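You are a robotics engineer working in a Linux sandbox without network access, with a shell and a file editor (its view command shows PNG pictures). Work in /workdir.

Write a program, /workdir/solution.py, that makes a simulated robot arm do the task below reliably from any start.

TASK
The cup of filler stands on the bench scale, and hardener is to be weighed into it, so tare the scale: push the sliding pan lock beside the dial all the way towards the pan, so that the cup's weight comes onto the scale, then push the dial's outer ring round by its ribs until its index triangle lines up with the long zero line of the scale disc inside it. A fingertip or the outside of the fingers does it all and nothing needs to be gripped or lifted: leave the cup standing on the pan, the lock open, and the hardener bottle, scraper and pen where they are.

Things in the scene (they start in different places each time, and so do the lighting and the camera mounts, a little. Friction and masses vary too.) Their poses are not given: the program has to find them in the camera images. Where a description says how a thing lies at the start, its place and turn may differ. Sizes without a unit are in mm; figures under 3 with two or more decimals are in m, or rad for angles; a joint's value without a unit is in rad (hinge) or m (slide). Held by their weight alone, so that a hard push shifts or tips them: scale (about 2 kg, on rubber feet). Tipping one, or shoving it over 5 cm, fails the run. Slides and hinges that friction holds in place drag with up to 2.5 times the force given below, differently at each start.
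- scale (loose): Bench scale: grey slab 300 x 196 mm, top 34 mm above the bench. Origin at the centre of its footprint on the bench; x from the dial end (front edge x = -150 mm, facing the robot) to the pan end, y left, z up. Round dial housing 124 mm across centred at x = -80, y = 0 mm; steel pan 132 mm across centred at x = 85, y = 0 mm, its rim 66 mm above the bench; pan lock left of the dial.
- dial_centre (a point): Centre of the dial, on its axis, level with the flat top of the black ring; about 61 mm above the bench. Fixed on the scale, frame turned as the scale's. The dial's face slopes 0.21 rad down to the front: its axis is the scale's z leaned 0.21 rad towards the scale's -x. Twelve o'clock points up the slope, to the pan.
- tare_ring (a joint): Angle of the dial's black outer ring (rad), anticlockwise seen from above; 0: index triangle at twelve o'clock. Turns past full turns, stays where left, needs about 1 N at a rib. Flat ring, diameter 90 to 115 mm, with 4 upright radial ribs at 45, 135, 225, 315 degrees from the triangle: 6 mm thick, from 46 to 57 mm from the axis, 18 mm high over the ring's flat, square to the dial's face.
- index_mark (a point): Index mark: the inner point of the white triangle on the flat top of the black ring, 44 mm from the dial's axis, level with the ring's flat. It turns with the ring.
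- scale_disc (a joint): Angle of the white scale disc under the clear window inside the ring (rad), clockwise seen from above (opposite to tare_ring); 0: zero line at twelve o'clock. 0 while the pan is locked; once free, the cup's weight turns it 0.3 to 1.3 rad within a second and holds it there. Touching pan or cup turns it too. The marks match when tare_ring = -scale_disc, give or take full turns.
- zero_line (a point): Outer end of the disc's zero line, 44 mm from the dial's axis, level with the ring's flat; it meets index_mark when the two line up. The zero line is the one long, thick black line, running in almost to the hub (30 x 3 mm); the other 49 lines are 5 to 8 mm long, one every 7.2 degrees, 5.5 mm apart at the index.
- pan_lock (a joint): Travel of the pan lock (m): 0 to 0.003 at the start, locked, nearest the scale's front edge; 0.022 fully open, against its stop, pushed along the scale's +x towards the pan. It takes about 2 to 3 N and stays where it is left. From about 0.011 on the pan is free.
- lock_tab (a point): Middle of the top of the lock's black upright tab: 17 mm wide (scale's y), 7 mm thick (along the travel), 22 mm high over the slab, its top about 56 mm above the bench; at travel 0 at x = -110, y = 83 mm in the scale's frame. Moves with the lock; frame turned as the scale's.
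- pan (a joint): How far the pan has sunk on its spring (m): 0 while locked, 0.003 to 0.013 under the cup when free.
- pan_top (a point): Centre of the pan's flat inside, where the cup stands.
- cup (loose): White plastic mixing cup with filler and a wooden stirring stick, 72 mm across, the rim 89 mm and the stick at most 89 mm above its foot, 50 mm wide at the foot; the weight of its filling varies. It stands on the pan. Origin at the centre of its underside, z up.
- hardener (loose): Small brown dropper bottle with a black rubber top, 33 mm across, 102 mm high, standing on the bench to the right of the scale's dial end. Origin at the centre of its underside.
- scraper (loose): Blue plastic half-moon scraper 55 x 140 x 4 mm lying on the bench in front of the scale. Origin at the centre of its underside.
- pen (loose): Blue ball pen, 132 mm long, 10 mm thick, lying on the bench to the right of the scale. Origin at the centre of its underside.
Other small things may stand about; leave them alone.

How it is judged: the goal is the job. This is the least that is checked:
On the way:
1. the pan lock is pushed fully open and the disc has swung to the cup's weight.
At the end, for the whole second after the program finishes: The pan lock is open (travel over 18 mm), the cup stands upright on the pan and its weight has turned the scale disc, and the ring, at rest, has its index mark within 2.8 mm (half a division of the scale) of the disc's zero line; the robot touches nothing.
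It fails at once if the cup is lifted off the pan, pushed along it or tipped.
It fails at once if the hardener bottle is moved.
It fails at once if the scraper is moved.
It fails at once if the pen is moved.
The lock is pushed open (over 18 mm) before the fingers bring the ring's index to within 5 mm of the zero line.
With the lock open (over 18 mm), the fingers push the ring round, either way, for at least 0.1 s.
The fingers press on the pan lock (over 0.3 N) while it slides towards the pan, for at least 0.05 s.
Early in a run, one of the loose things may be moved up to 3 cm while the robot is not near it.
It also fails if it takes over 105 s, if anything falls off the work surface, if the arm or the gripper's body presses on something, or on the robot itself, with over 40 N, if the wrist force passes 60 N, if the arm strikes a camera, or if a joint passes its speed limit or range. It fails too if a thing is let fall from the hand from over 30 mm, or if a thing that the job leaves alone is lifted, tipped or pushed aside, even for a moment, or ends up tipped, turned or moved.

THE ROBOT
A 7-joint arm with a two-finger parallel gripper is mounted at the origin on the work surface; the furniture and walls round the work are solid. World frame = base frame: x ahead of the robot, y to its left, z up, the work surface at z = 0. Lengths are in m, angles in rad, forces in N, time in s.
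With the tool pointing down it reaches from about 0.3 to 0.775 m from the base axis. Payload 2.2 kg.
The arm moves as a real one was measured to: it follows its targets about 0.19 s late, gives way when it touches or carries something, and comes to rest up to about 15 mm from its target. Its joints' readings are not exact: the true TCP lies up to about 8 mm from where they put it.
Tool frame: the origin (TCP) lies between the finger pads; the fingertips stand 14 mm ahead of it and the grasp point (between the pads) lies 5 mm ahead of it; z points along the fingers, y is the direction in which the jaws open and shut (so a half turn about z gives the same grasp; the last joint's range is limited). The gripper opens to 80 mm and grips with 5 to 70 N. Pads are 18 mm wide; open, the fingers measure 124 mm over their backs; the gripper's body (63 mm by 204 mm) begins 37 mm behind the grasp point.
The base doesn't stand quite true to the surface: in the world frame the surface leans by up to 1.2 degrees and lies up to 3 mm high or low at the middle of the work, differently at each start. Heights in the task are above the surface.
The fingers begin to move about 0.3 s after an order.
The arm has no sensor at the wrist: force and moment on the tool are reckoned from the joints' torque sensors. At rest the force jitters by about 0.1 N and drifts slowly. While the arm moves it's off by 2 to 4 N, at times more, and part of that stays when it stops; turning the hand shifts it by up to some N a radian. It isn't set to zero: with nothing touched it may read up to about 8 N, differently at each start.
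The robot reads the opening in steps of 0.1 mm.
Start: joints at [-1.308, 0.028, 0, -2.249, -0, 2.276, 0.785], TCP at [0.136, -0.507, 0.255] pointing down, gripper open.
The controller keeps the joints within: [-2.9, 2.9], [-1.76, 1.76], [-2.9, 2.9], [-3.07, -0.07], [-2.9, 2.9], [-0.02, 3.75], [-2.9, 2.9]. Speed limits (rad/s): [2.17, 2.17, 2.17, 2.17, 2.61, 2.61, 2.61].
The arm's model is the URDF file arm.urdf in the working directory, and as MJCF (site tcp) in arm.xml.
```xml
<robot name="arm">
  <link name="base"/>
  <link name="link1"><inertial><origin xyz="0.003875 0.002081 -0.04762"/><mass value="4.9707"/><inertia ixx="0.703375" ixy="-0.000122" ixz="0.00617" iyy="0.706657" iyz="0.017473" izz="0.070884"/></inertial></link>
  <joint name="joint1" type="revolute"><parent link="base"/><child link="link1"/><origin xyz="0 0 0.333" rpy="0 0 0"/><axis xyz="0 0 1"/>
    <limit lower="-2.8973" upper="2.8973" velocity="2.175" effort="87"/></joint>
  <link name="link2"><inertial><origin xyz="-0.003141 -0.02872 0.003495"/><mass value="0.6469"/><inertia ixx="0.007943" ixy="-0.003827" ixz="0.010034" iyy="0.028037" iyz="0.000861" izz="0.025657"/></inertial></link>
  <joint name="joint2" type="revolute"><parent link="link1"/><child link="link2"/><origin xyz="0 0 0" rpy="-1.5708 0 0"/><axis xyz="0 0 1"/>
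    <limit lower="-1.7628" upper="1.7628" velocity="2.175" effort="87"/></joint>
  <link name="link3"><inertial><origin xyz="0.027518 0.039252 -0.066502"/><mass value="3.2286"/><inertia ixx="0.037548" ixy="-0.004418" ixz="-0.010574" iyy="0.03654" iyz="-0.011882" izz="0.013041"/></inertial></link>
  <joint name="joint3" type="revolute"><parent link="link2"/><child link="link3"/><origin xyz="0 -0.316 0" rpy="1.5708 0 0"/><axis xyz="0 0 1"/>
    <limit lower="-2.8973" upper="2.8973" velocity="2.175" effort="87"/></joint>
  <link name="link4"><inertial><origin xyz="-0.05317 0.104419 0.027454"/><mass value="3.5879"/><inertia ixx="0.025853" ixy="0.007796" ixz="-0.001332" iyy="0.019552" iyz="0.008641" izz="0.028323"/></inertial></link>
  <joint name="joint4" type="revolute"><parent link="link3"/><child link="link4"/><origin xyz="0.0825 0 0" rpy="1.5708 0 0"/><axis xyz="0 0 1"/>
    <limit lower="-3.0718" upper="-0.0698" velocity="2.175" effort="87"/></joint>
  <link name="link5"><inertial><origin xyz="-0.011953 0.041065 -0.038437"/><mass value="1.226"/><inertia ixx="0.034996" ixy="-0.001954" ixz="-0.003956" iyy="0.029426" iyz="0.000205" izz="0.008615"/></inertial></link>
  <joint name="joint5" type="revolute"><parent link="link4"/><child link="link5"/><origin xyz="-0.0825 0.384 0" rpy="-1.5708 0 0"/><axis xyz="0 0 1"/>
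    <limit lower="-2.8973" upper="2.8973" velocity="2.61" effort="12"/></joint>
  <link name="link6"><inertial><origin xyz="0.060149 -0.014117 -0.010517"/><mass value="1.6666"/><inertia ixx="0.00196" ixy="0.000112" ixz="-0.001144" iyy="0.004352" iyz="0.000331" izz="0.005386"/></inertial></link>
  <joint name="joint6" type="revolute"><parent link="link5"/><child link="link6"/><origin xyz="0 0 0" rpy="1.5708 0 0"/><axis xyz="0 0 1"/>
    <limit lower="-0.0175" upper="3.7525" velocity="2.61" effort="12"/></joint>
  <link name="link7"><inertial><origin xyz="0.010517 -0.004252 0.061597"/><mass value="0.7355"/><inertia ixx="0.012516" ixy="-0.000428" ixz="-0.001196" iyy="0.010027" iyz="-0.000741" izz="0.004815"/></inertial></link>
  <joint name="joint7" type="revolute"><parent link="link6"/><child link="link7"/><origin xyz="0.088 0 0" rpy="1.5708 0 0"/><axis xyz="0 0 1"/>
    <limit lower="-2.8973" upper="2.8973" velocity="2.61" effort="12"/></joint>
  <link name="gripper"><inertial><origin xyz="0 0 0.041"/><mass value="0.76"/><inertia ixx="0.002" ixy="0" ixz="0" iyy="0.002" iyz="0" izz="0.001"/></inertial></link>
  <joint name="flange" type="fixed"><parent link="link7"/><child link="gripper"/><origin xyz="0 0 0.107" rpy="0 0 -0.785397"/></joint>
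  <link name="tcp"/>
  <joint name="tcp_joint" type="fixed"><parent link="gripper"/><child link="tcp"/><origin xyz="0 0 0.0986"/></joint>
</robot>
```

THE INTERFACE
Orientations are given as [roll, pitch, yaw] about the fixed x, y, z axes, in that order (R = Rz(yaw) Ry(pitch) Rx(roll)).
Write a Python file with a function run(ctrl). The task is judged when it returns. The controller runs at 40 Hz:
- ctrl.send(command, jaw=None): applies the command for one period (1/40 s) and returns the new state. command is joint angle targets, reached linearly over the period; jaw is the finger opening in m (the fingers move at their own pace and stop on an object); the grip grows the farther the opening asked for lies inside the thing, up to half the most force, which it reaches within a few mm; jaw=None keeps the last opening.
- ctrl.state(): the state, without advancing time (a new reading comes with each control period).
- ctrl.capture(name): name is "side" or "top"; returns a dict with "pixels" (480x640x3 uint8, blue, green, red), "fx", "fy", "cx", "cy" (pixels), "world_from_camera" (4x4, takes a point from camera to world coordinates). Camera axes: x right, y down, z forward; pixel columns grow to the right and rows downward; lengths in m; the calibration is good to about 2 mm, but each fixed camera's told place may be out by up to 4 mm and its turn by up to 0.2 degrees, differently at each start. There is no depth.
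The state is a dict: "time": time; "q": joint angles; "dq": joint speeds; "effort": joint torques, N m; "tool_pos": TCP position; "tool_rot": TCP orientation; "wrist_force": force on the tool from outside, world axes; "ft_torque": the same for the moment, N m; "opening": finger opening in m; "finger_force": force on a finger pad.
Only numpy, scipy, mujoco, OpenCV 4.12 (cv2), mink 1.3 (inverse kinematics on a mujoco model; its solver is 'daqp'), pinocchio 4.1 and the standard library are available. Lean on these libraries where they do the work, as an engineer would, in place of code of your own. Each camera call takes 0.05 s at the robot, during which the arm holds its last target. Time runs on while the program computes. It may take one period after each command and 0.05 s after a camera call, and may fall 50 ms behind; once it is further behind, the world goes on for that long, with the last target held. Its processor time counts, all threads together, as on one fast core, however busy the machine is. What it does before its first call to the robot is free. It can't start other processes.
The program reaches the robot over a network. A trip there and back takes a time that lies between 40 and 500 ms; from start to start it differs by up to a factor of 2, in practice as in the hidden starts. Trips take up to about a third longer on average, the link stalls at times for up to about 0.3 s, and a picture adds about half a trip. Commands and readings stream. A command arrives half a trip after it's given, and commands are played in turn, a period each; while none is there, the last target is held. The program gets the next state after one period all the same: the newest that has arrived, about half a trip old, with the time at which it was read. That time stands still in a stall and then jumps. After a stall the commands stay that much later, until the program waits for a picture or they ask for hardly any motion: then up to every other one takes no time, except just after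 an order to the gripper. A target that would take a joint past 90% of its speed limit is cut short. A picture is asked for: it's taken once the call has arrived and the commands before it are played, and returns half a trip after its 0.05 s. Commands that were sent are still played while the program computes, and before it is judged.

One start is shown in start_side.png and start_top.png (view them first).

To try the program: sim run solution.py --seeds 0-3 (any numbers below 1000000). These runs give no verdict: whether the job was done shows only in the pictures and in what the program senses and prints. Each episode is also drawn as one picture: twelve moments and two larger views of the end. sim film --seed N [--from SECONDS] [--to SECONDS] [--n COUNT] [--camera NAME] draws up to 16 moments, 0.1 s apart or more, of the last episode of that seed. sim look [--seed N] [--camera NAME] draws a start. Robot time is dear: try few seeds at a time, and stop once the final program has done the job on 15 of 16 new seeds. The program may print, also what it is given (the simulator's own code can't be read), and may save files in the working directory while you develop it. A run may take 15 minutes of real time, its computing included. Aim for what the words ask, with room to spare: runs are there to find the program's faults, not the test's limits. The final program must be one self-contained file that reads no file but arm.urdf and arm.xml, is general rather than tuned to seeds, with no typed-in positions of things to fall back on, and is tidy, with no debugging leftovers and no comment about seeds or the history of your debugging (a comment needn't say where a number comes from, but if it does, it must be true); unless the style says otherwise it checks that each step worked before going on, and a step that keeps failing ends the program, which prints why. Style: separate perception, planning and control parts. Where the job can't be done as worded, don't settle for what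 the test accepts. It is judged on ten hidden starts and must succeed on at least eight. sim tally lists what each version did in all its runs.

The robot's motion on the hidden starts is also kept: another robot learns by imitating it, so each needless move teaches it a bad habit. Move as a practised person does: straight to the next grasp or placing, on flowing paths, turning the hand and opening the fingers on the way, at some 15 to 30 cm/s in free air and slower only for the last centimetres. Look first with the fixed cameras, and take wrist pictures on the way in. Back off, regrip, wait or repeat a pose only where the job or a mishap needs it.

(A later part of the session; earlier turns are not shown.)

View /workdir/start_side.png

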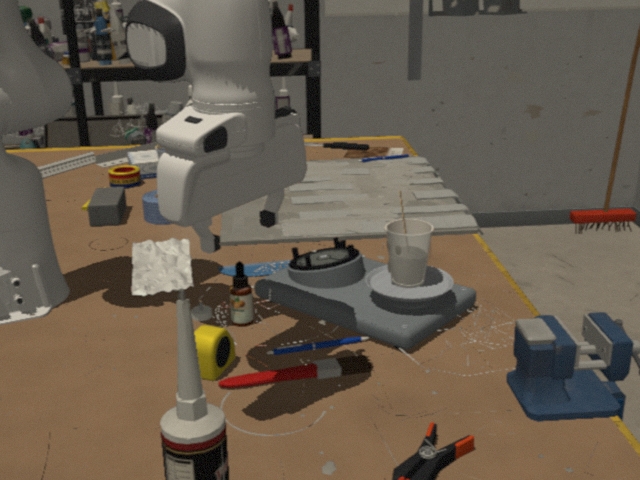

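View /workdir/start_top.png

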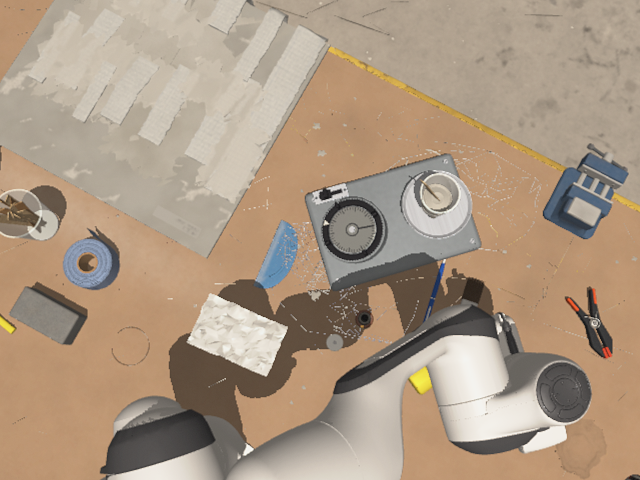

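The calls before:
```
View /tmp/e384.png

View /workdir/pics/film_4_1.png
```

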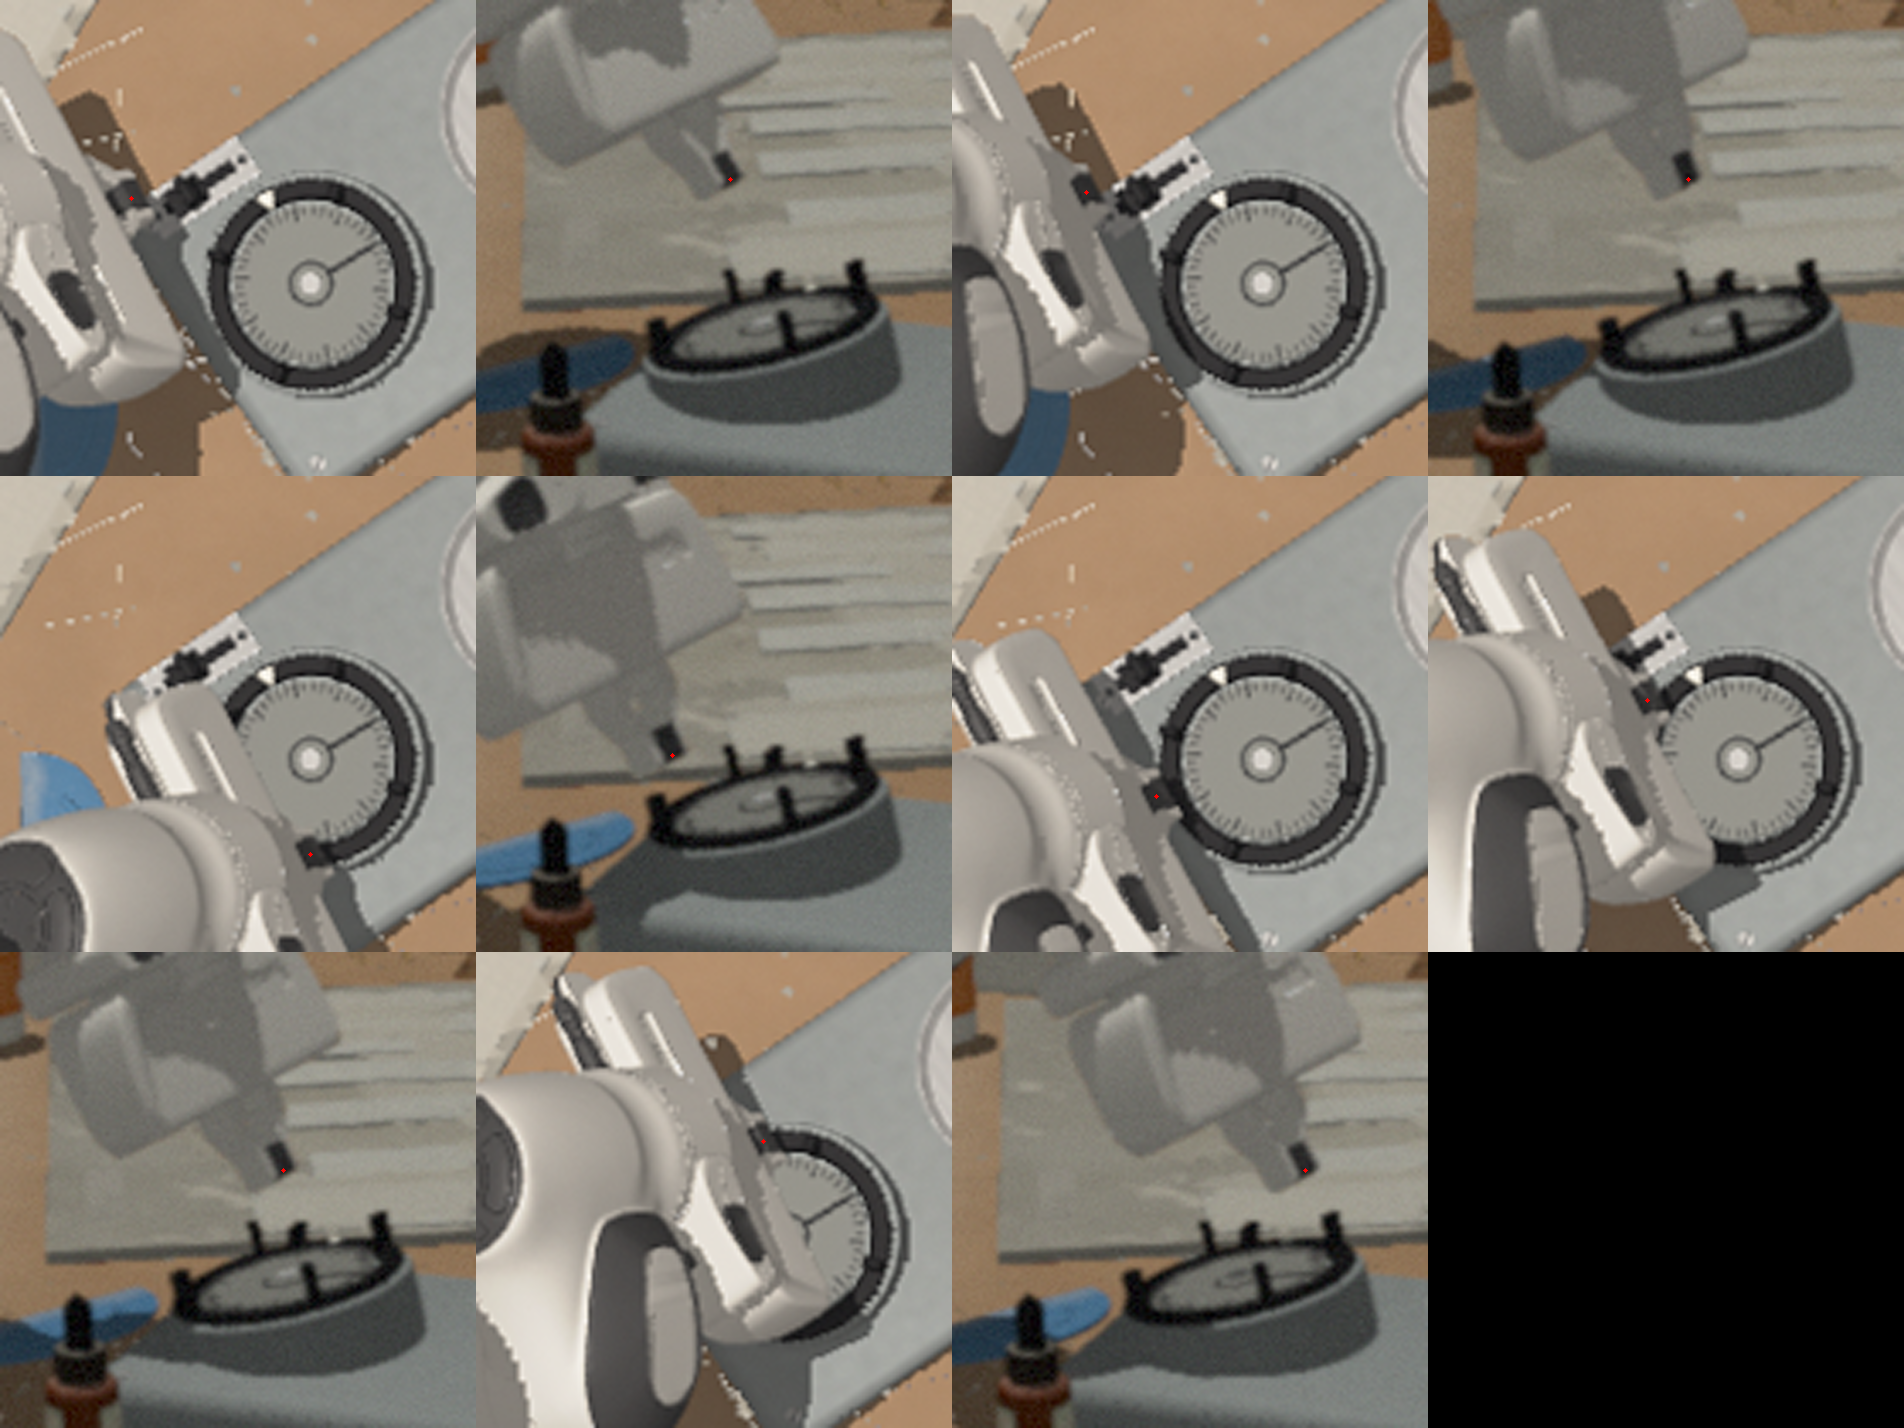

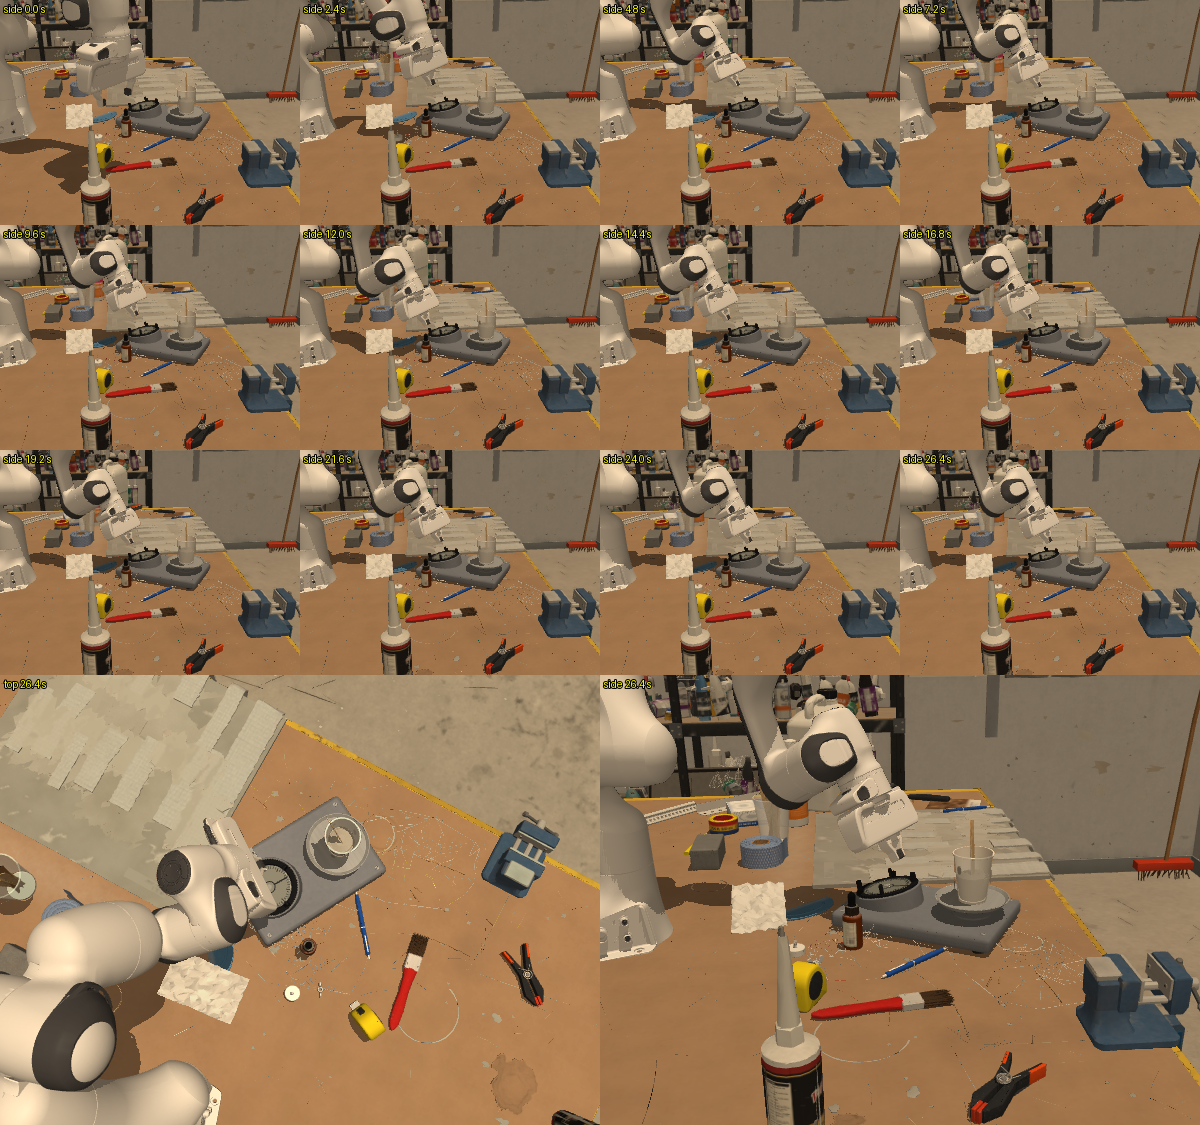

